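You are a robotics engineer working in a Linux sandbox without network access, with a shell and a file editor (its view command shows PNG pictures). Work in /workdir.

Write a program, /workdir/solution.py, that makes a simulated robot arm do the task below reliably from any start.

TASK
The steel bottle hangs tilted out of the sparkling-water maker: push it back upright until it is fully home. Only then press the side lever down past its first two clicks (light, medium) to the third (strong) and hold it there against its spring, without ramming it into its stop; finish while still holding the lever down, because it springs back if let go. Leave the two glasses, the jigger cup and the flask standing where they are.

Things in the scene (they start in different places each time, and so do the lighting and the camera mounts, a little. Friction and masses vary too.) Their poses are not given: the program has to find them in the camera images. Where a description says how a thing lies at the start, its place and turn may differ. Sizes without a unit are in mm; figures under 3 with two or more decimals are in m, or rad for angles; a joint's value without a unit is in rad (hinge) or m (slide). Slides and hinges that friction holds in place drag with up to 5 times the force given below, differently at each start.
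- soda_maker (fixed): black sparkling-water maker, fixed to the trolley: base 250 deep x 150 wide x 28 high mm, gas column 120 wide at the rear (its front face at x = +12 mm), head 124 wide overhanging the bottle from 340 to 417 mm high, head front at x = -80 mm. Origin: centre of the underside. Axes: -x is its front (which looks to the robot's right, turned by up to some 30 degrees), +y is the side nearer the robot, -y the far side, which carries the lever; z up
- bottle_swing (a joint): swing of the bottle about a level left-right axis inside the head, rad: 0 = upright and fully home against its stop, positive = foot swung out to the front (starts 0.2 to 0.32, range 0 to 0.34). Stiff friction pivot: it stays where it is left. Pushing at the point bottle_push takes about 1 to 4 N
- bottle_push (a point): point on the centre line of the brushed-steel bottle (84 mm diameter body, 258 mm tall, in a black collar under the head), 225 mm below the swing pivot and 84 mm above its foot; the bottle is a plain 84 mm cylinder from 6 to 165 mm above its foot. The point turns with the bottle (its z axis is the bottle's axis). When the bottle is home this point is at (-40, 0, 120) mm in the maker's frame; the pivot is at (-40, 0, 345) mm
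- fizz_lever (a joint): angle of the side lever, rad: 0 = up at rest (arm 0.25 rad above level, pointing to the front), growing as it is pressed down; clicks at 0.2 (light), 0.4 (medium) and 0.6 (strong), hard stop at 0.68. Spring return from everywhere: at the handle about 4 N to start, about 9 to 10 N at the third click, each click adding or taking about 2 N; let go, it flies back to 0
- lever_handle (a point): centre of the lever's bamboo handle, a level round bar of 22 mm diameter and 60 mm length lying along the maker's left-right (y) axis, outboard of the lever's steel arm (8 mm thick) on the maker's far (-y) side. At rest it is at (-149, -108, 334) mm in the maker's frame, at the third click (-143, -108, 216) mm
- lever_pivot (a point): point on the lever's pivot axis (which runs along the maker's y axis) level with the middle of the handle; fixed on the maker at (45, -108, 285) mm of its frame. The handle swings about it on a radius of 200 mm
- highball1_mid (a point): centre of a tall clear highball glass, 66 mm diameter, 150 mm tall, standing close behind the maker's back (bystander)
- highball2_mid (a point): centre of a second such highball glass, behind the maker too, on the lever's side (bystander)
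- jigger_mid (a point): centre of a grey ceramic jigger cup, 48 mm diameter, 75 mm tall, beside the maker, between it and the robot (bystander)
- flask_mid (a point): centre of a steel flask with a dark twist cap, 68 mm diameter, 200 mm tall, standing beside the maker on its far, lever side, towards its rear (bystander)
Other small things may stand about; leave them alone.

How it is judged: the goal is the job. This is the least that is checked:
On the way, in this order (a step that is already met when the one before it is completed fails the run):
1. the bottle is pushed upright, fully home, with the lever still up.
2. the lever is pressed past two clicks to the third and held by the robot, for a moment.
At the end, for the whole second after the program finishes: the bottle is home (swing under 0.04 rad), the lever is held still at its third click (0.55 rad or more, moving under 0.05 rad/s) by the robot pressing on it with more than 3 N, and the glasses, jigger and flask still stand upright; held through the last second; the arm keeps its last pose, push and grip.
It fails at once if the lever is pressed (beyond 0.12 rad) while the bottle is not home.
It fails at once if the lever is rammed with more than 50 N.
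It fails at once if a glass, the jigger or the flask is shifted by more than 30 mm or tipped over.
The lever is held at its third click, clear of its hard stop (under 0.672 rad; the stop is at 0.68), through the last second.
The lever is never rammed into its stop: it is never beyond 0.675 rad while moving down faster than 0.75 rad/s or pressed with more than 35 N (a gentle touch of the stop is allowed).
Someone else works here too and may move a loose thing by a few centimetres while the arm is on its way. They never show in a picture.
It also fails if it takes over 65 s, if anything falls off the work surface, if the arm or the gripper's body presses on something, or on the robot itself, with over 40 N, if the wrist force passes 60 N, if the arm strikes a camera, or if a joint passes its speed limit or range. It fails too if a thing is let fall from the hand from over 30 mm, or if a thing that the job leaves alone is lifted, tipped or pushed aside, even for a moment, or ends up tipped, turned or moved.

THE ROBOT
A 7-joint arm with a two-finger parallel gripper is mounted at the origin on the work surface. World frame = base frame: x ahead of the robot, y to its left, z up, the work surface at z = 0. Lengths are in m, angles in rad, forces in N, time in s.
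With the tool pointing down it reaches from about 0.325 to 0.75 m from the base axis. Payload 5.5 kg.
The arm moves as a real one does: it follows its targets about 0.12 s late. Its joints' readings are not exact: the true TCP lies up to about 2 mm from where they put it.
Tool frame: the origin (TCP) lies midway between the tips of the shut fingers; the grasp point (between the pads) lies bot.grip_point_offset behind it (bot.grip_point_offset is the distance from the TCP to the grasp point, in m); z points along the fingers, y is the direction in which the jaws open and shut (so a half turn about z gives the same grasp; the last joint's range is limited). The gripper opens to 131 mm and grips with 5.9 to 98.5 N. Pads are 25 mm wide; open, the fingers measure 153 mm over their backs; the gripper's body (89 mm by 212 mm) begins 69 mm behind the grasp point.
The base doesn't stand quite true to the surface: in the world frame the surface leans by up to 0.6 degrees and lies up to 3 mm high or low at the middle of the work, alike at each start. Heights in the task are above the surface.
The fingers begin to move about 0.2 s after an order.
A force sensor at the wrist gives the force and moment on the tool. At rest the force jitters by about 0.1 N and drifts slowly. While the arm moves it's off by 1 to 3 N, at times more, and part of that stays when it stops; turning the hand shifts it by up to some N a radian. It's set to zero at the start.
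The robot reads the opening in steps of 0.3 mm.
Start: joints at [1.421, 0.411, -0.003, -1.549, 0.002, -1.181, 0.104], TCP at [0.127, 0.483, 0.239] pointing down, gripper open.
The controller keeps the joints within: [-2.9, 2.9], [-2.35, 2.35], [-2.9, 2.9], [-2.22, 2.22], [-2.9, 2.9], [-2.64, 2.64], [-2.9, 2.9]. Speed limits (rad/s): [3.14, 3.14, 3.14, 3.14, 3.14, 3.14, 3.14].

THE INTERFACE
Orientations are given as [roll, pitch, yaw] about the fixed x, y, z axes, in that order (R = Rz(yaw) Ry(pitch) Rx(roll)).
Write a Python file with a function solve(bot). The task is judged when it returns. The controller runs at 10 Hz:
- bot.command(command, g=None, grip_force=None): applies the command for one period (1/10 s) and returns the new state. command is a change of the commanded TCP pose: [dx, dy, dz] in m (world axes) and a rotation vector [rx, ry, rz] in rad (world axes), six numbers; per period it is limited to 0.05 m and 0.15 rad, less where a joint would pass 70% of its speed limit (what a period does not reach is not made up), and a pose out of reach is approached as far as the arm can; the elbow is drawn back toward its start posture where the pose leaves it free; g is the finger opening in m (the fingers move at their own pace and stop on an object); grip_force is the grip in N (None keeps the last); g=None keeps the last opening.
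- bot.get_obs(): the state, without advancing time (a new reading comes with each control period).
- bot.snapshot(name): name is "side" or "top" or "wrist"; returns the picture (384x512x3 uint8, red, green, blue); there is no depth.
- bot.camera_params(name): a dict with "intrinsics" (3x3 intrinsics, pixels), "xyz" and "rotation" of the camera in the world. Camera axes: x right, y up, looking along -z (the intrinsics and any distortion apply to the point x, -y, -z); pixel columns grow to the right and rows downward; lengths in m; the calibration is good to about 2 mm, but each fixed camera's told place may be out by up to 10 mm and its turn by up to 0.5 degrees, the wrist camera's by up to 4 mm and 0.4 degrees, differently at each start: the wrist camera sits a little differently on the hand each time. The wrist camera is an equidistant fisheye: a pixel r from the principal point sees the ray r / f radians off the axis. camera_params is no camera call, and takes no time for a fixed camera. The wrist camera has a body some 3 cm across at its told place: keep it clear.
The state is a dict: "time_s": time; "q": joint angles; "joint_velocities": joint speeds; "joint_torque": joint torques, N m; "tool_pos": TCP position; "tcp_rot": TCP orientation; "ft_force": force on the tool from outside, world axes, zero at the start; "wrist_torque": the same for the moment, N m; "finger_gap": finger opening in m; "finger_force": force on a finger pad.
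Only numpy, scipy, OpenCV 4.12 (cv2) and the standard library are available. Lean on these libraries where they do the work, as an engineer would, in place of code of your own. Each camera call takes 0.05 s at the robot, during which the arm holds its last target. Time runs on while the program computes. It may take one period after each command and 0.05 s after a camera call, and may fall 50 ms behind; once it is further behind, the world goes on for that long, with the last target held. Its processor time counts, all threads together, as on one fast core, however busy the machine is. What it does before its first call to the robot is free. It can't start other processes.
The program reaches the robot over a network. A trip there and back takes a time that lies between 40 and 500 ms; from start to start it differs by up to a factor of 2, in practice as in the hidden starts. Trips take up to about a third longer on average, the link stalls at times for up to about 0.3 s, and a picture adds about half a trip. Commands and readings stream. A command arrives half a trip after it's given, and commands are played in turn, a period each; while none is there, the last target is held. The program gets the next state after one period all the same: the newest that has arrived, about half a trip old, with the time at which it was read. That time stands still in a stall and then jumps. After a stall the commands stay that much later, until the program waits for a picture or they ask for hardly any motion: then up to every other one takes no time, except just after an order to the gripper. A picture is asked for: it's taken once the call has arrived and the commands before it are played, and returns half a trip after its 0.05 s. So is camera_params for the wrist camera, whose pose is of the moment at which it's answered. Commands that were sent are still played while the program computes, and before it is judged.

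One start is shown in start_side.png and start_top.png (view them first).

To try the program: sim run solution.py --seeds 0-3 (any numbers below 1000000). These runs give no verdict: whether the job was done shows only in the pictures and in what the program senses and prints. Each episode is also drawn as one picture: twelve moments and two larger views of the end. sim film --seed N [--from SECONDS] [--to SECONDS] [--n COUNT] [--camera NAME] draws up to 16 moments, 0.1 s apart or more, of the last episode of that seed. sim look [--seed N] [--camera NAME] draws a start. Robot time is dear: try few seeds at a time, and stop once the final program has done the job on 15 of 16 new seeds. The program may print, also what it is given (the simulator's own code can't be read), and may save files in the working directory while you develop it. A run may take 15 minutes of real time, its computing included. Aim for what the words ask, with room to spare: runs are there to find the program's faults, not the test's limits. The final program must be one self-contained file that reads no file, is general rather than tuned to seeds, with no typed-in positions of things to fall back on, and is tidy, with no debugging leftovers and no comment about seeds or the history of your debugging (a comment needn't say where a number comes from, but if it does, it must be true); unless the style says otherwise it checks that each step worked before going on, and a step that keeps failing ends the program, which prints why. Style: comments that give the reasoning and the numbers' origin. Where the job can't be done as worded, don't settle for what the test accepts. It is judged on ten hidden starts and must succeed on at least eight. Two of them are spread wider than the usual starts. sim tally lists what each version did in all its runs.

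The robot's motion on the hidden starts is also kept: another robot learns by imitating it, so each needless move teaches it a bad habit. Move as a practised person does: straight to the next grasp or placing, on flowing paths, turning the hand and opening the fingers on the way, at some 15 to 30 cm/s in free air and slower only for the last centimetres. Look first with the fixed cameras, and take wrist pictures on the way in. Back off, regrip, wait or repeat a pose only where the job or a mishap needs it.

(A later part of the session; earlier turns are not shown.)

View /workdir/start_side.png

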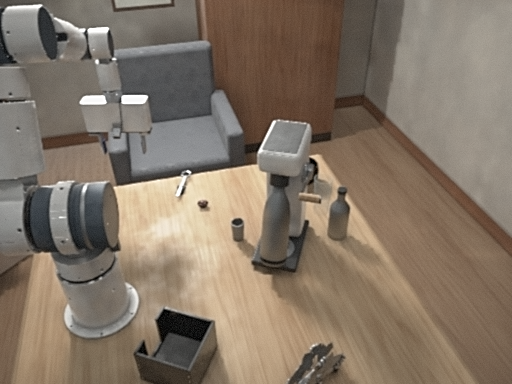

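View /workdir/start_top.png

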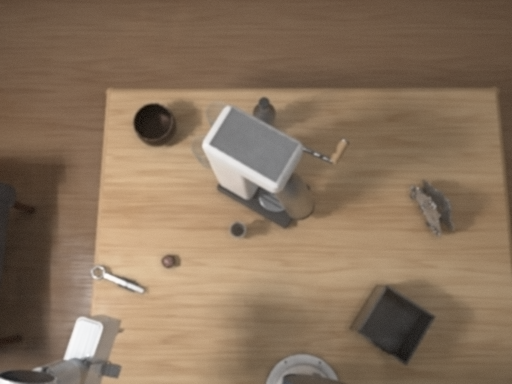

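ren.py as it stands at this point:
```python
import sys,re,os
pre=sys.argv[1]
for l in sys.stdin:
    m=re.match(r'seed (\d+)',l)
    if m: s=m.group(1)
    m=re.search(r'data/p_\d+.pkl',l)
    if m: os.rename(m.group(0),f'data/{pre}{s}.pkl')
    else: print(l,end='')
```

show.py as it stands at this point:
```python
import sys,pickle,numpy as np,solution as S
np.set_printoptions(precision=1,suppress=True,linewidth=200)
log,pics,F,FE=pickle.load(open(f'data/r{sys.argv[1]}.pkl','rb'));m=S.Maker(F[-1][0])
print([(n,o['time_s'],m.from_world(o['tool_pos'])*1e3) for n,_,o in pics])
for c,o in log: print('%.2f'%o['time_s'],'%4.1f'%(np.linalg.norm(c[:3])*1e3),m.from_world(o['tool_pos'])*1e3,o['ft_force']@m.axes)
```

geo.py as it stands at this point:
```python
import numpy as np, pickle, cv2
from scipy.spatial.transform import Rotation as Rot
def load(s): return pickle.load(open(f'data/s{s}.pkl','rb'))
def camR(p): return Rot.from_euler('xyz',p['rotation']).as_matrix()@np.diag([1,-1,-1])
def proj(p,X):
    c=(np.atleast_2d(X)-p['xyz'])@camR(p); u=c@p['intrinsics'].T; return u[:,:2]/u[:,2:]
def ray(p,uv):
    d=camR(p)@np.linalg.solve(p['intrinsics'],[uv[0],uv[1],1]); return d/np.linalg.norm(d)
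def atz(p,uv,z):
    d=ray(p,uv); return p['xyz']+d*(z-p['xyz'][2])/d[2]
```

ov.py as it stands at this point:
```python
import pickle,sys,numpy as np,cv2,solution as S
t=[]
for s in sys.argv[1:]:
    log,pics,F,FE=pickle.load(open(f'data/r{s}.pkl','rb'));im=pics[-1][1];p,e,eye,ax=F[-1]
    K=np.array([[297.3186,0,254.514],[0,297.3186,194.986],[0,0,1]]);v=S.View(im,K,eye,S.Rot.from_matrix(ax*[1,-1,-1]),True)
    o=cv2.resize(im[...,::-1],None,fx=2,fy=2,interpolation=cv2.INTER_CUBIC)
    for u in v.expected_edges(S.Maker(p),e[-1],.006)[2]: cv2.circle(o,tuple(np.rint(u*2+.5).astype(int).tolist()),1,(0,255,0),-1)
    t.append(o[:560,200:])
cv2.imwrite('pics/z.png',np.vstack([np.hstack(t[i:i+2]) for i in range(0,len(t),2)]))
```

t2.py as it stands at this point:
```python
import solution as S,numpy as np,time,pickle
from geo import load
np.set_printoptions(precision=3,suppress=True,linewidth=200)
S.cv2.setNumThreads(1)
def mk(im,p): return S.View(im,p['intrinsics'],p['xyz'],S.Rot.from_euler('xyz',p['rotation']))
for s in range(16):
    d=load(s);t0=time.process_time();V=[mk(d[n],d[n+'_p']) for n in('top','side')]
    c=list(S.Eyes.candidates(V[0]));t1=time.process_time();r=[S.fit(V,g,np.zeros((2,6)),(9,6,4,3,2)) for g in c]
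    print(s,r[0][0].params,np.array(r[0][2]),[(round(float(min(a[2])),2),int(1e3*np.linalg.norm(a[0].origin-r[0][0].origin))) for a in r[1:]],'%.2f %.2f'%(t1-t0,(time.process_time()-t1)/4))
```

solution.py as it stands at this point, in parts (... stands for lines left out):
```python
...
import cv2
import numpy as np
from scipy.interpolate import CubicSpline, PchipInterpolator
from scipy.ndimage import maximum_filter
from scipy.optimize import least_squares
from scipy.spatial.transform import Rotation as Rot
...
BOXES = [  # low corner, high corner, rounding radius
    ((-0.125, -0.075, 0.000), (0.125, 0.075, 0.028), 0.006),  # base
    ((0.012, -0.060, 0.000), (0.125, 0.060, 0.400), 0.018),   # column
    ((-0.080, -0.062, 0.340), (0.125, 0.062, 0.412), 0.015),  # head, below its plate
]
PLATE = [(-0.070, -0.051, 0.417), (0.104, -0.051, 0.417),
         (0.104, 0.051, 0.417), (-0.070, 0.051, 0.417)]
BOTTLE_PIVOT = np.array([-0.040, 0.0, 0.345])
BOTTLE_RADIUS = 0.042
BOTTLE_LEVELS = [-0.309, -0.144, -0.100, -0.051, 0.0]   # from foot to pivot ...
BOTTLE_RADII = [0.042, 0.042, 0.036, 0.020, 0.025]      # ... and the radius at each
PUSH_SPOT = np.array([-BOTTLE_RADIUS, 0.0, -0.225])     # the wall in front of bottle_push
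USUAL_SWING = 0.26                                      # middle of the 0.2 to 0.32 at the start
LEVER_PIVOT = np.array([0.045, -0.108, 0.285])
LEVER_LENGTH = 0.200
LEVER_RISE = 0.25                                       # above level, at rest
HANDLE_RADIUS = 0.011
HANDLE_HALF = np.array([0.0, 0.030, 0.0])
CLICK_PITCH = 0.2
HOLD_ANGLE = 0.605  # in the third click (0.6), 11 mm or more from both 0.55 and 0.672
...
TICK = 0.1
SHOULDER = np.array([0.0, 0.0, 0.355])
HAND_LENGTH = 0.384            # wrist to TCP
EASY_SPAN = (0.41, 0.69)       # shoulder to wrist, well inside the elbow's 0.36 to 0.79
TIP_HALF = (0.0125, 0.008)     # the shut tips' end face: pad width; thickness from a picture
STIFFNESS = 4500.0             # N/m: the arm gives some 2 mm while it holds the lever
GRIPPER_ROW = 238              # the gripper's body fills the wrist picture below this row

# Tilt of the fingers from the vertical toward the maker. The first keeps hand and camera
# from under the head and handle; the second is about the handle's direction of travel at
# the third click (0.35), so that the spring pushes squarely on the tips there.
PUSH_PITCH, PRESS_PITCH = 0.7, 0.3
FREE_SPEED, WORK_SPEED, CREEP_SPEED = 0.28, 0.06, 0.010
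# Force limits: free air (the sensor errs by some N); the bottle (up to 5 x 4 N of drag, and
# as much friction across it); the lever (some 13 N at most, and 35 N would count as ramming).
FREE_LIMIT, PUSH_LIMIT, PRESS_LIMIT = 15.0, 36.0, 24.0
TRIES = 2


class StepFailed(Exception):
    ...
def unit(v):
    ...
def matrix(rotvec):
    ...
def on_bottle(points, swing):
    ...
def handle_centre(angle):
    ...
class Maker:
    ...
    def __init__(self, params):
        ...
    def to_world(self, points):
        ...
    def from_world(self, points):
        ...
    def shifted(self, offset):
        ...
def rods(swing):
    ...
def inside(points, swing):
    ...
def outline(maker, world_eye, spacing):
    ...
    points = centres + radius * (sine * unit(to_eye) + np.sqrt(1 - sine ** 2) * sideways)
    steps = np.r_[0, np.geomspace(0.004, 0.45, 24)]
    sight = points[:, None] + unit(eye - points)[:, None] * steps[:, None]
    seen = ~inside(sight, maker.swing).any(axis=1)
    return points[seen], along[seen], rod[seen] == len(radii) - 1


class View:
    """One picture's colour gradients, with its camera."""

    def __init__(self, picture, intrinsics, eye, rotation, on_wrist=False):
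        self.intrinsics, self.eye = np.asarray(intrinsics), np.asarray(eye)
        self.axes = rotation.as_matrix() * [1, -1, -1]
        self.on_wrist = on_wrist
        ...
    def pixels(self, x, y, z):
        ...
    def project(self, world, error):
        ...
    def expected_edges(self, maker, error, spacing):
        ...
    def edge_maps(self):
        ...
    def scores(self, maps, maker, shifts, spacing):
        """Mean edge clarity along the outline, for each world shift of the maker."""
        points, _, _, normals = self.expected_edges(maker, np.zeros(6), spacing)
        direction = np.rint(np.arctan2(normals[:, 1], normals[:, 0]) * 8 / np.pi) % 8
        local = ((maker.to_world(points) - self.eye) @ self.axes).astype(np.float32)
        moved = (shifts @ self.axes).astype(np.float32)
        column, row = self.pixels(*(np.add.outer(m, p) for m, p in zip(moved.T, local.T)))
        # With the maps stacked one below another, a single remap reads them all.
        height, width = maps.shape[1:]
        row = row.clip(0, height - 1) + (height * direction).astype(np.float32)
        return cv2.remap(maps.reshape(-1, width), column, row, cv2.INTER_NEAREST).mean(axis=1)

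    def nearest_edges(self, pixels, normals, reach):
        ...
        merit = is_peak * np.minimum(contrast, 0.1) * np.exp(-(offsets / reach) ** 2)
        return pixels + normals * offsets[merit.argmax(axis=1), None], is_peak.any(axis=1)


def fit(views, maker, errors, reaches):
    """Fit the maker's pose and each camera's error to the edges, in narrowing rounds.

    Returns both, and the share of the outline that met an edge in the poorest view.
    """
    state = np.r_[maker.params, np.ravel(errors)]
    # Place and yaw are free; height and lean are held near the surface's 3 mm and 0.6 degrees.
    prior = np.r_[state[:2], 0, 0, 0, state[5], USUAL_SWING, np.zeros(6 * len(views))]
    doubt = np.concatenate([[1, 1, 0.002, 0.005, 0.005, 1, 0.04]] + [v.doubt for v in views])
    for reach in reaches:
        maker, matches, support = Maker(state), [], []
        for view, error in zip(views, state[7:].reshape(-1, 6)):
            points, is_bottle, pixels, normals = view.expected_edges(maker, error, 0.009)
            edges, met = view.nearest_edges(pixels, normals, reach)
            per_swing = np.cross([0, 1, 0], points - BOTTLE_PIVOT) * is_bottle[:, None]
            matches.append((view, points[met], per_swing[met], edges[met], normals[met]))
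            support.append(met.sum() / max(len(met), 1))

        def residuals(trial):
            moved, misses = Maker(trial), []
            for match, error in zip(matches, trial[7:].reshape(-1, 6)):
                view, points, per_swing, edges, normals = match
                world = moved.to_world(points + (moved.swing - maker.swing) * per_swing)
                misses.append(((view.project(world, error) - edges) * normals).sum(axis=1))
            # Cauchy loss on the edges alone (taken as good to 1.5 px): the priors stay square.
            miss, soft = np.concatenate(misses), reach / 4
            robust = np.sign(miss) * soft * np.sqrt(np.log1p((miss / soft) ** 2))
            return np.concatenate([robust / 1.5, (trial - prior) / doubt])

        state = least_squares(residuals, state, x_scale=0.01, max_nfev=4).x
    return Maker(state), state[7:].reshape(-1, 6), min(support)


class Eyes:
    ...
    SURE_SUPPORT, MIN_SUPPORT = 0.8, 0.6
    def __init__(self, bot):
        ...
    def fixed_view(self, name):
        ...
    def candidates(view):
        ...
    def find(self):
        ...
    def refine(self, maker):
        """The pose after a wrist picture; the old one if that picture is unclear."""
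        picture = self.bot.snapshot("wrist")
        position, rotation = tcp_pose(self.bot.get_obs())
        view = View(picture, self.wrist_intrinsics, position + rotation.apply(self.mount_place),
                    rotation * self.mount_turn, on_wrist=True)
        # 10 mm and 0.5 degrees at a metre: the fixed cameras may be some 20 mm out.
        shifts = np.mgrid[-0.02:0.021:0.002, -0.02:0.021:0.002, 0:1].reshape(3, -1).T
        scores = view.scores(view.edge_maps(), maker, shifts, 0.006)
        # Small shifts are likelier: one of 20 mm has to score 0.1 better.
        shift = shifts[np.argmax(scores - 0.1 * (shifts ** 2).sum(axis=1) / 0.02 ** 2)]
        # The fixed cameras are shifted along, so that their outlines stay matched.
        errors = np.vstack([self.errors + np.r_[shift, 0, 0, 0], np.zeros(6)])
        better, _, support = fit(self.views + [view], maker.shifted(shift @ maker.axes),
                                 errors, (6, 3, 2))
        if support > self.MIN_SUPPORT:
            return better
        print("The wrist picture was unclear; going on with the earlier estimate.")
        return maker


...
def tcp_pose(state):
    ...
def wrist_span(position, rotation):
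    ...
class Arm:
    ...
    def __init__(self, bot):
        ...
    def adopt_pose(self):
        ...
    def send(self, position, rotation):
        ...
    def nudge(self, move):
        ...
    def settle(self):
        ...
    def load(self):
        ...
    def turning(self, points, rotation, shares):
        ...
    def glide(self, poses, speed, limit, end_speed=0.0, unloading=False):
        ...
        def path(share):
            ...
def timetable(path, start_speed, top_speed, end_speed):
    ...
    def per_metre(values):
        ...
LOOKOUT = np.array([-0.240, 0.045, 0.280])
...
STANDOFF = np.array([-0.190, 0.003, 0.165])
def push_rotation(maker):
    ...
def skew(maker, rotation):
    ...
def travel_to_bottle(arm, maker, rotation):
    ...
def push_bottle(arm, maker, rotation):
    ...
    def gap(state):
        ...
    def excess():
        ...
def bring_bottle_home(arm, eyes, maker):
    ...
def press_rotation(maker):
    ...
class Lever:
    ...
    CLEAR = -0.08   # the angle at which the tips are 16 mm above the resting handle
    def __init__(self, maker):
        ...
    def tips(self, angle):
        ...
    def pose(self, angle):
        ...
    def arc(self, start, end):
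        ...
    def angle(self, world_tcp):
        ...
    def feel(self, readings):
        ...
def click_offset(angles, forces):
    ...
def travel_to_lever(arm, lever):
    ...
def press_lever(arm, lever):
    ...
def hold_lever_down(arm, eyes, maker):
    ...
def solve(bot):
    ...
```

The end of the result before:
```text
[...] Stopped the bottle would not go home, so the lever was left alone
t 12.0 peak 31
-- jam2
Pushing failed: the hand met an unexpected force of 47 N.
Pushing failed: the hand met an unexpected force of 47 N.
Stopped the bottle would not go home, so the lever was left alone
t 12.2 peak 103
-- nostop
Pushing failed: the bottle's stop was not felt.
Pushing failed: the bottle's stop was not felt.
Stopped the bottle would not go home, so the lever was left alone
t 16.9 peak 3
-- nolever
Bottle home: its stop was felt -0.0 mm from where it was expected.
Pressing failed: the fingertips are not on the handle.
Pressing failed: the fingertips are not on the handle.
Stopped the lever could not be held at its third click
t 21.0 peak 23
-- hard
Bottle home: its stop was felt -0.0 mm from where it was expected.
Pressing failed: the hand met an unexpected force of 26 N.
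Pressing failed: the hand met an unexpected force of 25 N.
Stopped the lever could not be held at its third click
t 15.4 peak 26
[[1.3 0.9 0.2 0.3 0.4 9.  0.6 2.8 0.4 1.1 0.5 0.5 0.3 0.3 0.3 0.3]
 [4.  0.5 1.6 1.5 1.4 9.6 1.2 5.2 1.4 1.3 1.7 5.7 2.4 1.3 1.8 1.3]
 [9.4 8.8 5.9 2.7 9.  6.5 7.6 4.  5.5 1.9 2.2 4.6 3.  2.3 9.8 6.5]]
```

```bash
cd /workdir; awk 'length>101' solution.py; sed -n '/^def timetable/,/^def press_rotation/p' solution.py; sim run solution.py --seeds 100-105
```

```text
    sooner = np.max(across * (rotation.apply([0, 1, 0]) @ inward) - across ** 2 / (2 * BOTTLE_RADIUS))
def timetable(path, start_speed, top_speed, end_speed):
    """How far along the path (0 to 1) the hand is to be at each period."""
    acceleration = top_speed / 0.45   # full speed within half a second
    shares = np.linspace(0, 1, 300)
    points, rotations = path(shares)
    steps = np.linalg.norm(np.diff(points, axis=0), axis=1) + 1e-12
    distance = np.r_[0, np.cumsum(steps)]

    def per_metre(values):
        return np.linalg.norm(np.gradient(values, distance, axis=0), axis=1) + 1e-9

    # Slow down in bends, and where the hand would tip or the wrist circle the base at over
    # 1 rad/s: the controller drops motion that asks over 2.2 rad/s of a joint. With the wrist
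    # close to the base axis the upper arm stands upright, and the same circling asks more.
    pointing = rotations.apply([0, 0, 1])
    wrist = (points - HAND_LENGTH * pointing)[:, :2]
    circling = np.interp(np.linalg.norm(wrist, axis=1), [0.26, 0.34], [0.55, 1.0])
    bend = per_metre(np.gradient(points, distance, axis=0))
    caps = np.minimum.reduce([np.sqrt(acceleration / bend), 1 / per_metre(pointing),
                              circling / per_metre(unit(wrist))]).clip(0, top_speed)
    caps[[0, -1]] = start_speed, end_speed
    # No speed may exceed what can be reached from, or braked to, any cap: v^2 = v0^2 + 2 a s.
    apart = np.abs(distance[:, None] - distance)
    speeds = np.sqrt((caps ** 2 + 2 * acceleration * apart).min(axis=1))
    times = np.r_[0, np.cumsum(2 * steps / (speeds[1:] + speeds[:-1]))]
    periods = int(np.ceil(times[-1] / TICK))
    return np.interp(np.linspace(0, times[-1], periods + 1)[1:], times, shares)


# --------------------------------------------------------------------------- the bottle

# On the way down to the bottle: from here the wrist camera sees head, handle, bottle and base.
LOOKOUT = np.array([-0.240, 0.045, 0.280])
# Some 30 mm short of a fully tilted bottle.
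STANDOFF = np.array([-0.190, 0.003, 0.165])


def push_rotation(maker):
    """Hand pitched toward the maker with the camera ahead.

    It faces the maker as squarely as the elbow allows from lookout to home, and heads
    no further left than 1.7 rad, which keeps the last joint inside its range.
    """
    turns = np.linspace(-0.7, 0.7, 57)
    rotations = Rot.from_euler("xyz", [[np.pi, -PUSH_PITCH, min(maker.params[5] + turn, 1.7)]
                                       for turn in turns])
    spots = maker.to_world([LOOKOUT, STANDOFF, on_bottle(PUSH_SPOT, 0)])
    span = np.array([wrist_span(spot, rotations) for spot in spots])
    strain = np.abs(span - span.clip(*EASY_SPAN)).max(axis=0)
    return rotations[np.lexsort((np.abs(turns), strain))[0]]


def skew(maker, rotation):
    """Sine of the hand's turn to the left of the maker's axis.

    Such a turn swings one end of the gripper's body toward head and handle, so paths keep
    further out with it.
    """
    return max(rotation.apply([0, 1, 0]) @ maker.axes[:, 0], 0)


def travel_to_bottle(arm, maker, rotation):
    """One sweep past the maker's near side, to the lookout."""
    # A lane 0.23 from the maker's middle leaves 60 mm between the gripper's body and the head,
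    # and at 0.27 high it is well above glasses and jigger. The arm can't work that low close to
    # its own base: there the lane rises until it clears the 0.417 head, and moves over it.
    room = np.linalg.norm(maker.to_world([[x, 0.23, 0] for x in (0.12, 0, -0.1)]), axis=1).min()
    rooms = [0.15, 0.23, 0.28, 0.34, 0.36, 0.40]
    height = np.interp(room, rooms, [0.46, 0.46, 0.43, 0.41, 0.38, 0.27])
    lane = np.interp(room, rooms, [0.03, 0.10, 0.14, 0.16, 0.23, 0.23])
    corner = [-0.14 - 0.09 * skew(maker, rotation), lane - 0.025, min(height, 0.43)]
    way = [[0.12, lane + 0.01, height], corner, LOOKOUT]
    # The hand tips late, since tipping it early would draw the wrist in over the base.
    shares = [0.1, 0.5, 1.0]
    # A hand that starts about level with the maker's back has no use for the first point.
    skip = int(maker.from_world(arm.position)[0] < 0.16)
    arm.glide(arm.turning(maker.to_world(way[skip:]), rotation, shares[skip:]),
              FREE_SPEED, FREE_LIMIT)


def push_bottle(arm, maker, rotation):
    """Push the bottle onto its stop. Returns the maker's pose as corrected by that touch."""
    # The tips are tilted, so it is their upper edge that touches.
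    # If the hand is askew, a point off that edge's middle meets the round wall a little sooner.
    inward, across = maker.axes[:, 0], np.linspace(-TIP_HALF[1], TIP_HALF[1], 9)
    sooner = np.max(across * (rotation.apply([0, 1, 0]) @ inward) - across ** 2 / (2 * BOTTLE_RADIUS))
    edge = rotation.apply([TIP_HALF[0], 0, 0]) + sooner * inward
    home = maker.to_world(on_bottle(PUSH_SPOT, 0)) - edge
    first = len(arm.readings)

    def gap(state):
        return (home - state["tool_pos"]) @ inward

    def excess():
        """The push beyond the pivot's own drag, as felt over the last stretch before home."""
        drag = [s["ft_force"] @ inward for s in arm.readings[first:] if gap(s) > 0.010]
        return np.median(drag[-5:]) - arm.state["ft_force"] @ inward

    # Join the spot's arc just outside the widest swing (0.32), and follow it to 0.035 rad
    # (8 mm, more than the wrist camera errs) short of home.
    arc = [(maker.to_world(on_bottle(PUSH_SPOT, swing)) - edge, rotation)
           for swing in np.linspace(0.34, 0.035, 5)]
    arm.glide([(maker.to_world(STANDOFF), rotation), arc[0]], FREE_SPEED, FREE_LIMIT, WORK_SPEED)
    arm.glide(arc[1:], WORK_SPEED, PUSH_LIMIT, CREEP_SPEED)

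    # Feel for the stop. Readings come some 0.3 s late, so slow down as the force builds and
    # stand still while the link stalls. 4 N is clear of the sensor's error at this speed.
    fresh = True
    for _ in range(60):
        if excess() > 4.0 or arm.load() > PUSH_LIMIT or gap(arm.state) < -0.015:
            break
        pace = np.clip(1 - excess() / 6.0, 0, 1) * fresh
        fresh = arm.nudge(inward * CREEP_SPEED * TICK * pace)
    short = gap(arm.state)
    if excess() < 3.0:
        raise StepFailed("the bottle's stop was not felt")
    if short > 0.009:   # 0.04 rad at the spot
        raise StepFailed(f"the bottle stuck {1000 * short:.0f} mm short of home")
    print(f"Bottle home: its stop was felt {1000 * -short:+.1f} mm from where it was expected.")
    return maker.shifted([-short, 0, 0])


def bring_bottle_home(arm, eyes, maker):
    rotation = push_rotation(maker)
    travel_to_bottle(arm, maker, rotation)
    for _ in range(TRIES):
        arm.nudge(0.0)   # the arm is over a period behind its targets:
        arm.nudge(0.0)   # let it arrive, so that picture and pose agree
        maker = eyes.refine(maker)
        arm.adopt_pose()
        try:
            return push_bottle(arm, maker, rotation)
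        except StepFailed as reason:
            print(f"Pushing failed: {reason}.")
            arm.glide([(point, rotation) for point in maker.to_world([STANDOFF, LOOKOUT])],
                      FREE_SPEED, FREE_LIMIT, unloading=True)
    raise StepFailed("the bottle would not go home, so the lever was left alone")


# ---------------------------------------------------------------------------- the lever

def press_rotation(maker):
seed 100: ran (15.49 s, 0.49 s of it while the program computed)
  peaks (forces smoothed over 0.04 s; joint_speed as a share of its limit): {'wrist_N': 15.91, 'joint_speed': 0.41}
  printed:
    Bottle home: its stop was felt +4.7 mm from where it was expected.
    Lever held at the third click: 0.602 rad, 8.8 N.
seed 101: ran (15.48 s, 0.52 s of it while the program computed)
  peaks (forces smoothed over 0.04 s; joint_speed as a share of its limit): {'wrist_N': 13.06, 'joint_speed': 0.37}
  printed:
    Bottle home: its stop was felt +3.9 mm from where it was expected.
    Lever held at the third click: 0.598 rad, 8.6 N.
seed 102: ran (14.7 s, 0.42 s of it while the program computed)
  peaks (forces smoothed over 0.04 s; joint_speed as a share of its limit): {'wrist_N': 16.42, 'joint_speed': 0.39}
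  printed:
    Bottle home: its stop was felt -1.5 mm from where it was expected.
    Lever held at the third click: 0.599 rad, 9.5 N.
seed 103: stopped at 8.06 s: the force at the wrist passed 60 N (8.06 s, 0.51 s of it while the program computed)
  peaks (forces smoothed over 0.04 s; joint_speed as a share of its limit): {'wrist_N': 60.34, 'joint_speed': 0.37}
  printed:
    Pushing failed: the bottle stuck 20 mm short of home.
seed 104: ran (14.46 s, 0.45 s of it while the program computed)
  peaks (forces smoothed over 0.04 s; joint_speed as a share of its limit): {'wrist_N': 24.09, 'joint_speed': 0.56}
  printed:
    Bottle home: its stop was felt -1.6 mm from where it was expected.
    Lever held at the third click: 0.611 rad, 8.8 N.
seed 105: ran (14.02 s, 0.33 s of it while the program computed)
  peaks (forces smoothed over 0.04 s; joint_speed as a share of its limit): {'wrist_N': 25.18, 'joint_speed': 0.51}
  printed:
    Bottle home: its stop was felt -5.4 mm from where it was expected.
    Lever held at the third click: 0.612 rad, 10.3 N.
seed 100 drawn, picture: /workdir/pics/film_31_100.png
seed 101 drawn, picture: /workdir/pics/film_31_101.png
seed 102 drawn, picture: /workdir/pics/film_31_102.png
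seed 103 drawn, picture: /workdir/pics/film_31_103.png
seed 104 drawn, picture: /workdir/pics/film_31_104.png
seed 105 drawn, picture: /workdir/pics/film_31_105.png
6 run
```

```bash
cd /workdir; sed -i 's/^    r=_fit(\*a);FITS.append(\(.*\));print/    r=_fit(*a);FITS.append(\1);print/' wrap.txt; python3 - <<'E'
s=open('wrap.txt').read()
s=s.replace("s.pics.append((n,im,s.b.get_obs()))","s.pics.append((n,im,dict(s.b.get_obs(),cam=None if n=='wrist' else s.b.camera_params(n))))")
open('wrap.txt','w').write(s)
E
cat solution.py wrap.txt > logged.py; sim run logged.py --seeds 100,103,105 | python3 ren.py r; python3 ov.py 103 103 100 105; python3 show.py 103 | awk 'NR==1||NR>25'; for s in 100 105; do python3 show.py $s | grep -B2 -A5 ' 0.0 \[' | head -10;python3 show.py $s | head -1; done
```

View /workdir/pics/z.png

```text
seed 100: ran (15.49 s, 0.61 s of it while the program computed)
  peaks (forces smoothed over 0.04 s; joint_speed as a share of its limit): {'wrist_N': 14.95, 'joint_speed': 0.41}
  printed:
    fit [0.5321, 0.2255, -0.0001, 0.0031, 0.0072, 1.5213, 0.3071] 0.92
    fit [0.5302, 0.2307, -0.0011, 0.0069, 0.0082, 1.5209, 0.3163] 0.91
    Bottle home: its stop was felt +5.1 mm from where it was expected.
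    click offset 0.0023
    click offset 0.0021
    Lever held at the third click: 0.604 rad, 9.1 N.
seed 103: stopped at 8.06 s: the force at the wrist passed 60 N (8.06 s, 0.57 s of it while the program computed)
  peaks (forces smoothed over 0.04 s; joint_speed as a share of its limit): {'wrist_N': 60.17, 'joint_speed': 0.37}
  printed:
    fit [0.4813, 0.0571, 0.0001, 0.0015, 0.0025, 1.4678, 0.3279] 0.9
    fit [0.485, 0.0628, 0.0007, 0.0006, 0.0031, 1.4676, 0.3216] 0.72
    Pushing failed: the bottle stuck 20 mm short of home.
seed 105: ran (14.12 s, 0.58 s of it while the program computed)
  peaks (forces smoothed over 0.04 s; joint_speed as a share of its limit): {'wrist_N': 22.56, 'joint_speed': 0.51}
  printed:
    fit [0.5275, 0.2091, -0.0001, 0.002, 0.0023, 1.1613, 0.2778] 0.87
    fit [0.5205, 0.2075, -0.0009, 0.0024, 0.0035, 1.1711, 0.2893] 0.89
    Bottle home: its stop was felt -5.2 mm from where it was expected.
    click offset -0.0041
    click offset -0.0051
    Lever held at the third click: 0.614 rad, 10.4 N.
seed 100 drawn, picture: /workdir/pics/film_34_100.png
seed 103 drawn, picture: /workdir/pics/film_34_103.png
seed 105 drawn, picture: /workdir/pics/film_34_105.png
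3 run
[('top', 0.2917, array([381.8, 400.8, 236.2])), ('side', 0.5, array([381.8, 400.8, 236.2])), ('wrist', 5.1583, array([-246.7,   46.1,  278.8]))]
3.40 25.6 [ 16.8 103.7 469. ] [-0.1 -0.   0.2]
3.50 25.6 [-10.  100.8 469.9] [-0.7 -1.2  1.6]
3.61 26.5 [-38.1  98.9 469.8] [-0.1  0.3  2.4]
3.70 27.4 [-61.8  97.9 467.9] [ 1.2  0.5 -1.6]
3.81 27.4 [-88.6  96.  461.3] [-0.6  0.1 -0.8]
3.88 27.5 [-107.4   93.9  454.9] [-0.6  0.7 -0.3]
3.99 27.5 [-134.2   90.1  442.6] [-1.1  0.6 -0.3]
4.10 27.5 [-161.3   85.1  427.2] [ 0.4 -0.2  1. ]
4.19 27.5 [-179.4   81.   410.5] [-1.5  0.3  1.7]
4.31 26.4 [-198.3   75.1  385.7] [-0.3 -0.5  0.9]
4.40 21.0 [-211.8   69.2  364.7] [-1.4 -1.2  1.3]
4.50 15.0 [-224.3   63.6  340.9] [-1.  -2.6 -1.2]
4.60  8.9 [-234.1   59.7  317.9] [-0.2 -0.1 -0.5]
4.69  3.1 [-241.5   55.7  302.2] [-1.  -1.2 -1.9]
4.80  0.0 [-247.1   52.3  289.6] [-1.4 -0.2 -0.3]
4.90  0.0 [-248.3   49.2  283.6] [-1.1  0.2 -1.8]
5.43  3.0 [-246.6   46.7  279.2] [ 0.1 -0.3  0.1]
5.53  9.0 [-246.5   46.6  279.1] [ 0.2 -0.1  0.2]
5.61 15.0 [-246.2   46.   277.8] [-0.1  0.3  0.4]
5.61 21.0 [-246.2   46.   277.8] [-0.1  0.3  0.4]
5.83 26.4 [-241.    37.4  263.9] [-0.2 -1.4 -0.2]
5.92 27.4 [-239.    36.8  257.8] [ 0.9  0.  -0.9]
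6.03 26.3 [-240.3   33.6  252.7] [-2.5 -0.   2.1]
6.13 20.8 [-231.9   24.9  233.1] [0.1 0.3 1. ]
6.22 14.9 [-221.9   17.   212.1] [0.1 0.3 1.4]
6.33  8.9 [-208.7    9.7  187. ] [-1.1 -0.4 -1.7]
6.42  5.7 [-197.     6.1  169.9] [ 0.5 -0.3 -1.8]
6.53  5.7 [-182.1    3.2  153.9] [ 1.3 -1.4  0.1]
6.62  5.7 [-172.3    2.   144.2] [-0.3  0.2 -1. ]
6.73  5.7 [-165.     1.1  138.5] [-0.7 -0.5  0.6]
6.83  5.7 [-159.5    1.   134.7] [-0.6  0.4  0.5]
6.94  5.7 [-154.     0.9  131. ] [-1.9 -1.   1.2]
7.03  5.7 [-148.9    1.   128.5] [-2.1 -1.6  1.7]
7.14  5.7 [-143.     1.   126.5] [-3.9  0.7  2. ]
7.23  5.7 [-138.3    1.   125. ] [-4.2  0.7  0.3]
7.33  5.7 [-132.8    0.9  123.2] [-4.7  0.4  0.5]
7.43  5.1 [-127.1    0.9  121.6] [-3.5  2.   1.4]
7.53  3.9 [-122.     0.8  120.1] [-4.1  2.4  2.5]
7.63  2.7 [-116.1    0.4  118.4] [-5.   1.6  2.5]
7.72  1.5 [-111.5    0.2  117. ] [-11.1   2.3  10.1]
7.83  4.6 [-111.3   -0.1  116.1] [-27.    5.8  25.2]
7.93 10.7 [-111.1   -0.2  115.9] [-36.4   8.8  34.8]
4.31  9.1 [-223.    74.   332.1] [ 1.1 -1.4  1.7]
4.40  3.1 [-232.5   62.9  314.6] [-0.3 -0.9 -0.1]
4.51  0.0 [-240.4   52.6  298.8] [ 0.4 -2.6 -1.5]
4.61  0.0 [-244.8   46.7  289.4] [-0.2 -1.2 -1.9]
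5.23  3.0 [-244.1   41.7  282. ] [ 0.  -0.   0.2]
5.33  8.9 [-244.3   41.8  282.1] [-0.1  0.1 -0. ]
5.43 14.9 [-243.9   41.1  280.9] [-0.1  0.6  0.4]
5.53 20.9 [-242.6   38.9  277. ] [0.  0.6 0.1]
5.64 26.3 [-239.5   33.5  268.1] [-0.5  0.1  1.7]
--
[('top', 0.325, array([234.1, 418. , 234.4])), ('side', 0.55, array([234.1, 417.9, 234.4])), ('wrist', 4.975, array([-243.6,   40.8,  282.2]))]
4.12  9.1 [-226.1   53.9  305.5] [-2.5 -0.4 -0.6]
4.22  3.2 [-233.6   46.2  294.9] [-2.6 -0.2 -0.7]
4.33  0.0 [-238.7   40.8  287.4] [-0.9 -0.6 -0.4]
4.42  0.0 [-239.8   39.3  285.3] [-1.6 -0.7  0.2]
4.87  2.9 [-234.9   40.8  281.4] [-0.6 -0.2  0.2]
4.97  8.7 [-235.    40.5  280.7] [-0.6 -0.1  0.4]
5.07 14.6 [-234.4   39.4  277.9] [-0.7  0.2  0.9]
5.17 20.4 [-233.2   35.7  271.6] [1.5 1.  3. ]
5.28 25.8 [-231.3   30.9  257.7] [-1.8  0.   0.8]
--
[('top', 0.225, array([101.3, 471.6, 237.1])), ('side', 0.4, array([101.3, 471.6, 237.1])), ('wrist', 4.6, array([-234.9,   40.5,  282. ]))]
```

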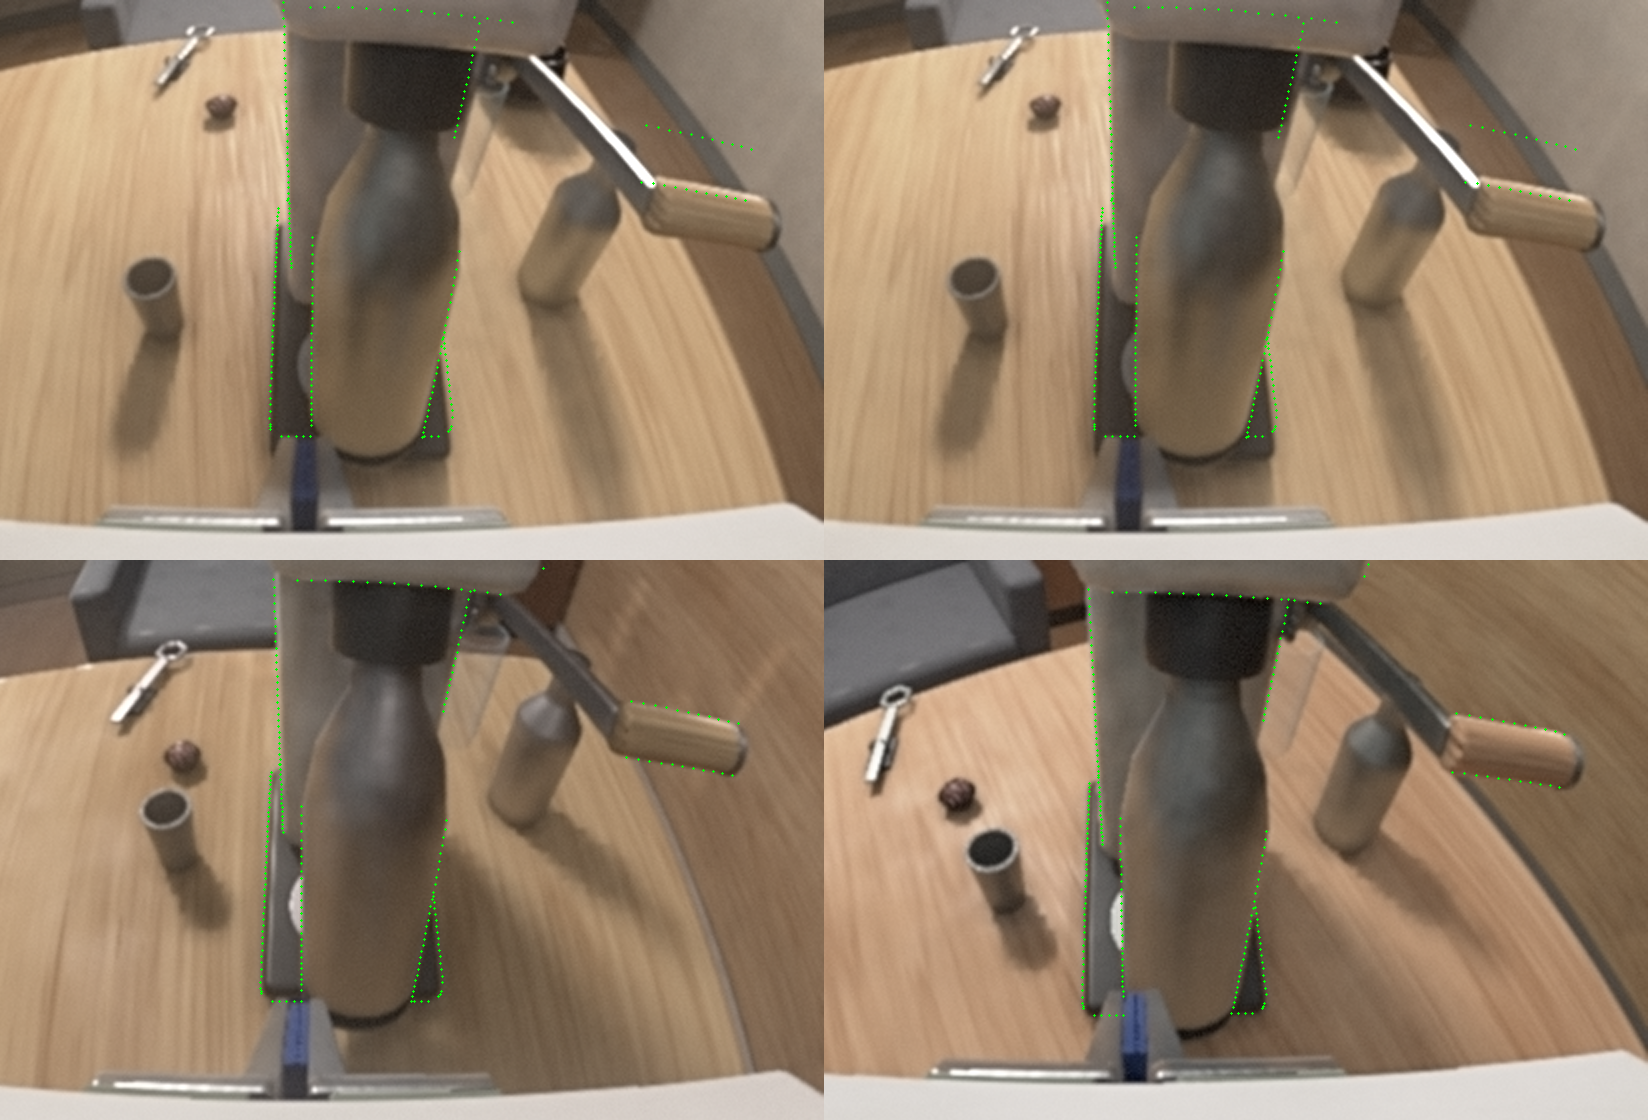

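```bash
cd /workdir; python3 - <<'E'
s=open('solution.py').read()
def R(a,b):
    global s
    assert s.count(a)==1,a
    s=s.replace(a,b)
R('''class View:''','''def by_direction(values, normals):
    """Means of the values over a picture's upright edges and over its level edges.

    Each kind fixes the pose in one direction only, so the commoner must not outvote the other.
    """
    upright = np.abs(normals[:, 0]) > np.abs(normals[:, 1])
    kinds = np.column_stack([upright, ~upright]).astype(np.float32)
    return values @ (kinds / np.maximum(kinds.sum(axis=0), 1))


class View:''')
R('''        return cv2.remap(maps.reshape(-1, width), column, row, cv2.INTER_NEAREST).mean(axis=1)
''','''        clarity = cv2.remap(maps.reshape(-1, width), column, row, cv2.INTER_NEAREST)
        return by_direction(clarity, normals).mean(axis=1)
''')
R("support.append(met.sum() / max(len(met), 1))","support.extend(by_direction(met, normals))")
R("and the share of the outline that met an edge in the poorest view.","and the share of the outline that met an edge, in the poorest view and\n    direction.")
R('''        # 10 mm and 0.5 degrees at a metre: the fixed cameras may be some 20 mm out.
        shifts = np.mgrid[-0.02:0.021:0.002, -0.02:0.021:0.002, 0:1].reshape(3, -1).T
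        scores = view.scores(view.edge_maps(), maker, shifts, 0.006)
        # Small shifts are likelier: one of 20 mm has to score 0.1 better.
        shift = shifts[np.argmax(scores - 0.1 * (shifts ** 2).sum(axis=1) / 0.02 ** 2)]
''','''        # 10 mm and 0.5 degrees at over a metre: the fixed cameras may be some 20 mm out. Height
        # is searched too, as a few mm move the nearby handle by more than an edge's width.
        shifts = 0.002 * np.mgrid[-12:13, -12:13, -5:6].reshape(3, -1).T
        shift = shifts[view.scores(view.edge_maps(), maker, shifts, 0.009).argmax()]
''')
a=s.index('''    # The tips are tilted, so it is''');b=s.index('''    edge = rotation.apply([TIP''')
s=s[:a]+'''    # The tips are tilted, so it is their upper edge that touches. If the hand is askew,
    # a point off that edge's middle meets the round wall a little sooner.
    inward, across = maker.axes[:, 0], np.linspace(-TIP_HALF[1], TIP_HALF[1], 9)
    slant = rotation.apply([0, 1, 0]) @ inward
    sooner = np.max(across * slant - across ** 2 / (2 * BOTTLE_RADIUS))
'''+s[b:]
R('''follow it to 0.035 rad
    # (8 mm, more than the wrist camera errs) short of home.''','''follow it to 0.09 rad
    # (20 mm, as much as even the fixed cameras may err) short of home.''')
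R("np.linspace(0.34, 0.035, 5)","np.linspace(0.34, 0.09, 5)")
R("PUSH_LIMIT, CREEP_SPEED)","PUSH_LIMIT, FEEL_SPEED)")
R("FREE_SPEED, WORK_SPEED, CREEP_SPEED = 0.28, 0.06, 0.010","FREE_SPEED, WORK_SPEED = 0.28, 0.06   # the latter turns the lever at 0.3 rad/s (0.75 rams it)\nFEEL_SPEED, TOUCH_SPEED = 0.022, 0.010")
R('''    # Feel for the stop. Readings come some 0.3 s late, so slow down as the force builds and
    # stand still while the link stalls. 4 N is clear of the sensor's error at this speed.
''','''    # Feel for the stop. Readings come some 0.3 s late, which costs about 2 N per mm/s, so slow
    # down toward home and as the force builds, and stand still while the link stalls.
    # 4 N is clear of the sensor's error at these speeds.
''')
R('''        fresh = arm.nudge(inward * CREEP_SPEED * TICK * pace)
''','''        speed = np.interp((home - arm.position) @ inward, [0.004, 0.020], [TOUCH_SPEED, FEEL_SPEED])
        fresh = arm.nudge(onward * speed * pace * TICK)
''')
R('''    fresh = True
''','''    onward, fresh = unit(home - arm.position), True
''')
R("if short > 0.009:   # 0.04 rad at the spot","if short > 0.012:   # more than the wrist camera's mount and the joints' readings can explain")
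open('solution.py','w').write(s)
E
cat > t4.py <<'E'
import pickle,sys,numpy as np,solution as S,time
from geo import load
np.set_printoptions(precision=2,suppress=True,linewidth=220);S.cv2.setNumThreads(1)
sup=[];_f=S.fit
def f(*a):
    r=_f(*a);sup.append(r[2]);return r
S.fit=f
d0=load(0);rng=np.random.default_rng(1)
for s in map(int,sys.argv[1:]):
    log,pics,F,FE=pickle.load(open(f'data/r{s}.pkl','rb'));P={n:(im,o) for n,im,o in pics[:3]}
    class B:
        o=d0['obs']
        def get_obs(b): return b.o
        def camera_params(b,n): return d0['wrist_p'] if n=='wrist' else P[n][1].get('cam') or load(s)[n+'_p']
        def snapshot(b,n): b.o=P[n][1];return P[n][0]
    e=S.Eyes(B());m=e.find();s0=sup[-1];t=time.process_time();m1=e.refine(m);t=time.process_time()-t;s1=sup[-1];H=np.array([-.082,0,.12])
    err=[];ss=[];E0=e.errors.copy();mp=e.mount_place.copy();mt=e.mount_turn
    for k in range(14):
        sh=np.r_[rng.uniform(-.017,.017,2),0]+(m1.origin-m.origin)*[1,1,0];p=m.params.copy();p[:3]+=sh;p[5]+=rng.normal()*.012;e.errors=E0+np.r_[sh,0,0,0]
        e.mount_place=mp+.003*S.unit(rng.normal(size=3));e.mount_turn=mt*S.Rot.from_rotvec(.005*S.unit(rng.normal(size=3)))
        err.append(np.abs(m1.from_world(e.refine(S.Maker(p)).to_world(H))-H)[:2].max());ss.append(sup[-1])
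    print(s,'sup %.2f %.2f t %.2f'%(s0,s1,t),'vs fixed',(m.from_world(m1.to_world(H))-H)*1e3,'vs run',(S.Maker(F[1][0]).from_world(m1.to_world(H))-H)*1e3,'pert max %.1f minsup %.2f'%(max(err)*1e3,min(ss)))
    if s==103:
        p,er,eye,ax=F[1];v=S.View(P['wrist'][0],e.wrist_intrinsics,eye,S.Rot.from_matrix(ax*[1,-1,-1]),True);print('old wrong fit support',_f(e.views+[v],S.Maker(p),er,(2,))[2])
E
OMP_NUM_THREADS=1 python3 t4.py 0 2 8 13 100 103 105; sed -i 's/float(min(a\[2\]))/float(a[2])/' t2.py; OMP_NUM_THREADS=1 python3 t2.py
```

```text
0 sup 0.87 0.83 t 0.34 vs fixed [-1.97  5.   -0.89] vs run [ 0.87 -0.07 -0.25] pert max 4.1 minsup 0.70
2 sup 0.89 0.74 t 0.22 vs fixed [-5.42  7.83 -2.37] vs run [ 0.44 -0.12  0.06] pert max 3.9 minsup 0.68
8 sup 0.88 0.87 t 0.28 vs fixed [ 2.82  7.16 -0.56] vs run [ 0.22 -0.07 -0.03] pert max 3.8 minsup 0.83
The wrist picture was unclear; going on with the earlier estimate.
The wrist picture was unclear; going on with the earlier estimate.
The wrist picture was unclear; going on with the earlier estimate.
13 sup 0.80 0.72 t 0.23 vs fixed [-0.59  4.31 -1.03] vs run [ 0.35 -0.17 -0.05] pert max 17.0 minsup 0.54
100 sup 0.91 0.89 t 0.34 vs fixed [ 4.57  2.05 -1.27] vs run [-0.08 -0.02  0.07] pert max 3.1 minsup 0.89
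103 sup 0.83 0.79 t 0.26 vs fixed [-10.5   -2.97  -1.99] vs run [-16.71   0.06  -2.75] pert max 3.3 minsup 0.78
old wrong fit support 0.3548387
105 sup 0.86 0.87 t 0.34 vs fixed [-4.12  4.7  -0.7 ] vs run [ 0.08 -0.09  0.03] pert max 3.2 minsup 0.84
0 [ 0.591  0.148 -0.     0.005  0.007  1.048  0.213] 0.88288254 [(0.67, 2), (0.47, 16), (0.66, 13)] 0.41 0.21
1 [ 0.538  0.186 -0.001  0.004  0.006  1.348  0.287] 0.90551144 [(0.5, 6), (0.05, 43), (0.55, 16)] 0.39 0.26
2 [0.603 0.07  0.001 0.002 0.    1.409 0.242] 0.8810575 [(0.64, 8), (0.64, 18), (0.86, 1)] 0.38 0.25
3 [ 0.477  0.195 -0.001  0.001  0.002  1.728  0.209] 0.94312906 [(0.5, 4), (0.56, 6), (0.43, 9)] 0.40 0.23
4 [ 0.484  0.153 -0.001  0.005  0.005  1.187  0.272] 0.9162999 [(0.68, 5), (0.54, 7), (0.18, 89)] 0.31 0.24
5 [ 0.468  0.242 -0.001  0.002 -0.     1.709  0.258] 0.8054054 [(0.55, 7), (0.55, 1), (0.49, 3)] 0.40 0.20
6 [0.549 0.187 0.    0.003 0.002 1.477 0.281] 0.84313726 [(0.45, 5), (0.51, 10), (0.57, 4)] 0.27 0.16
7 [ 0.551  0.226 -0.001  0.003  0.003  1.049  0.232] 0.85454494 [(0.68, 10), (0.55, 7), (0.61, 6)] 0.31 0.17
8 [0.465 0.121 0.    0.002 0.005 1.199 0.294] 0.8888892 [(0.47, 12), (0.59, 3), (0.43, 19)] 0.39 0.24
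9 [ 0.479  0.092 -0.     0.002  0.003  1.677  0.232] 0.8119658 [(0.65, 0), (0.6, 3), (0.09, 295)] 0.32 0.18
10 [0.524 0.136 0.001 0.005 0.005 1.123 0.222] 0.87387353 [(0.56, 11), (0.85, 0), (0.45, 12)] 0.26 0.18
11 [0.503 0.115 0.    0.003 0.004 1.14  0.307] 0.88181794 [(0.43, 16), (0.66, 5), (0.73, 1)] 0.33 0.19
12 [ 0.455  0.289 -0.     0.002  0.002  1.506  0.265] 0.8963727 [(0.44, 14), (0.58, 0), (0.27, 131)] 0.36 0.22
13 [0.472 0.218 0.    0.001 0.005 1.747 0.225] 0.7999997 [(0.58, 3), (0.45, 8), (0.45, 11)] 0.37 0.23
14 [ 0.535  0.183 -0.    -0.     0.003  1.36   0.252] 0.83720964 [(0.45, 3), (0.43, 9), (0.58, 8)] 0.27 0.19
15 [ 0.525  0.235 -0.     0.004  0.006  0.979  0.251] 0.7948718 [(0.59, 17), (0.62, 5), (0.46, 13)] 0.32 0.22
```

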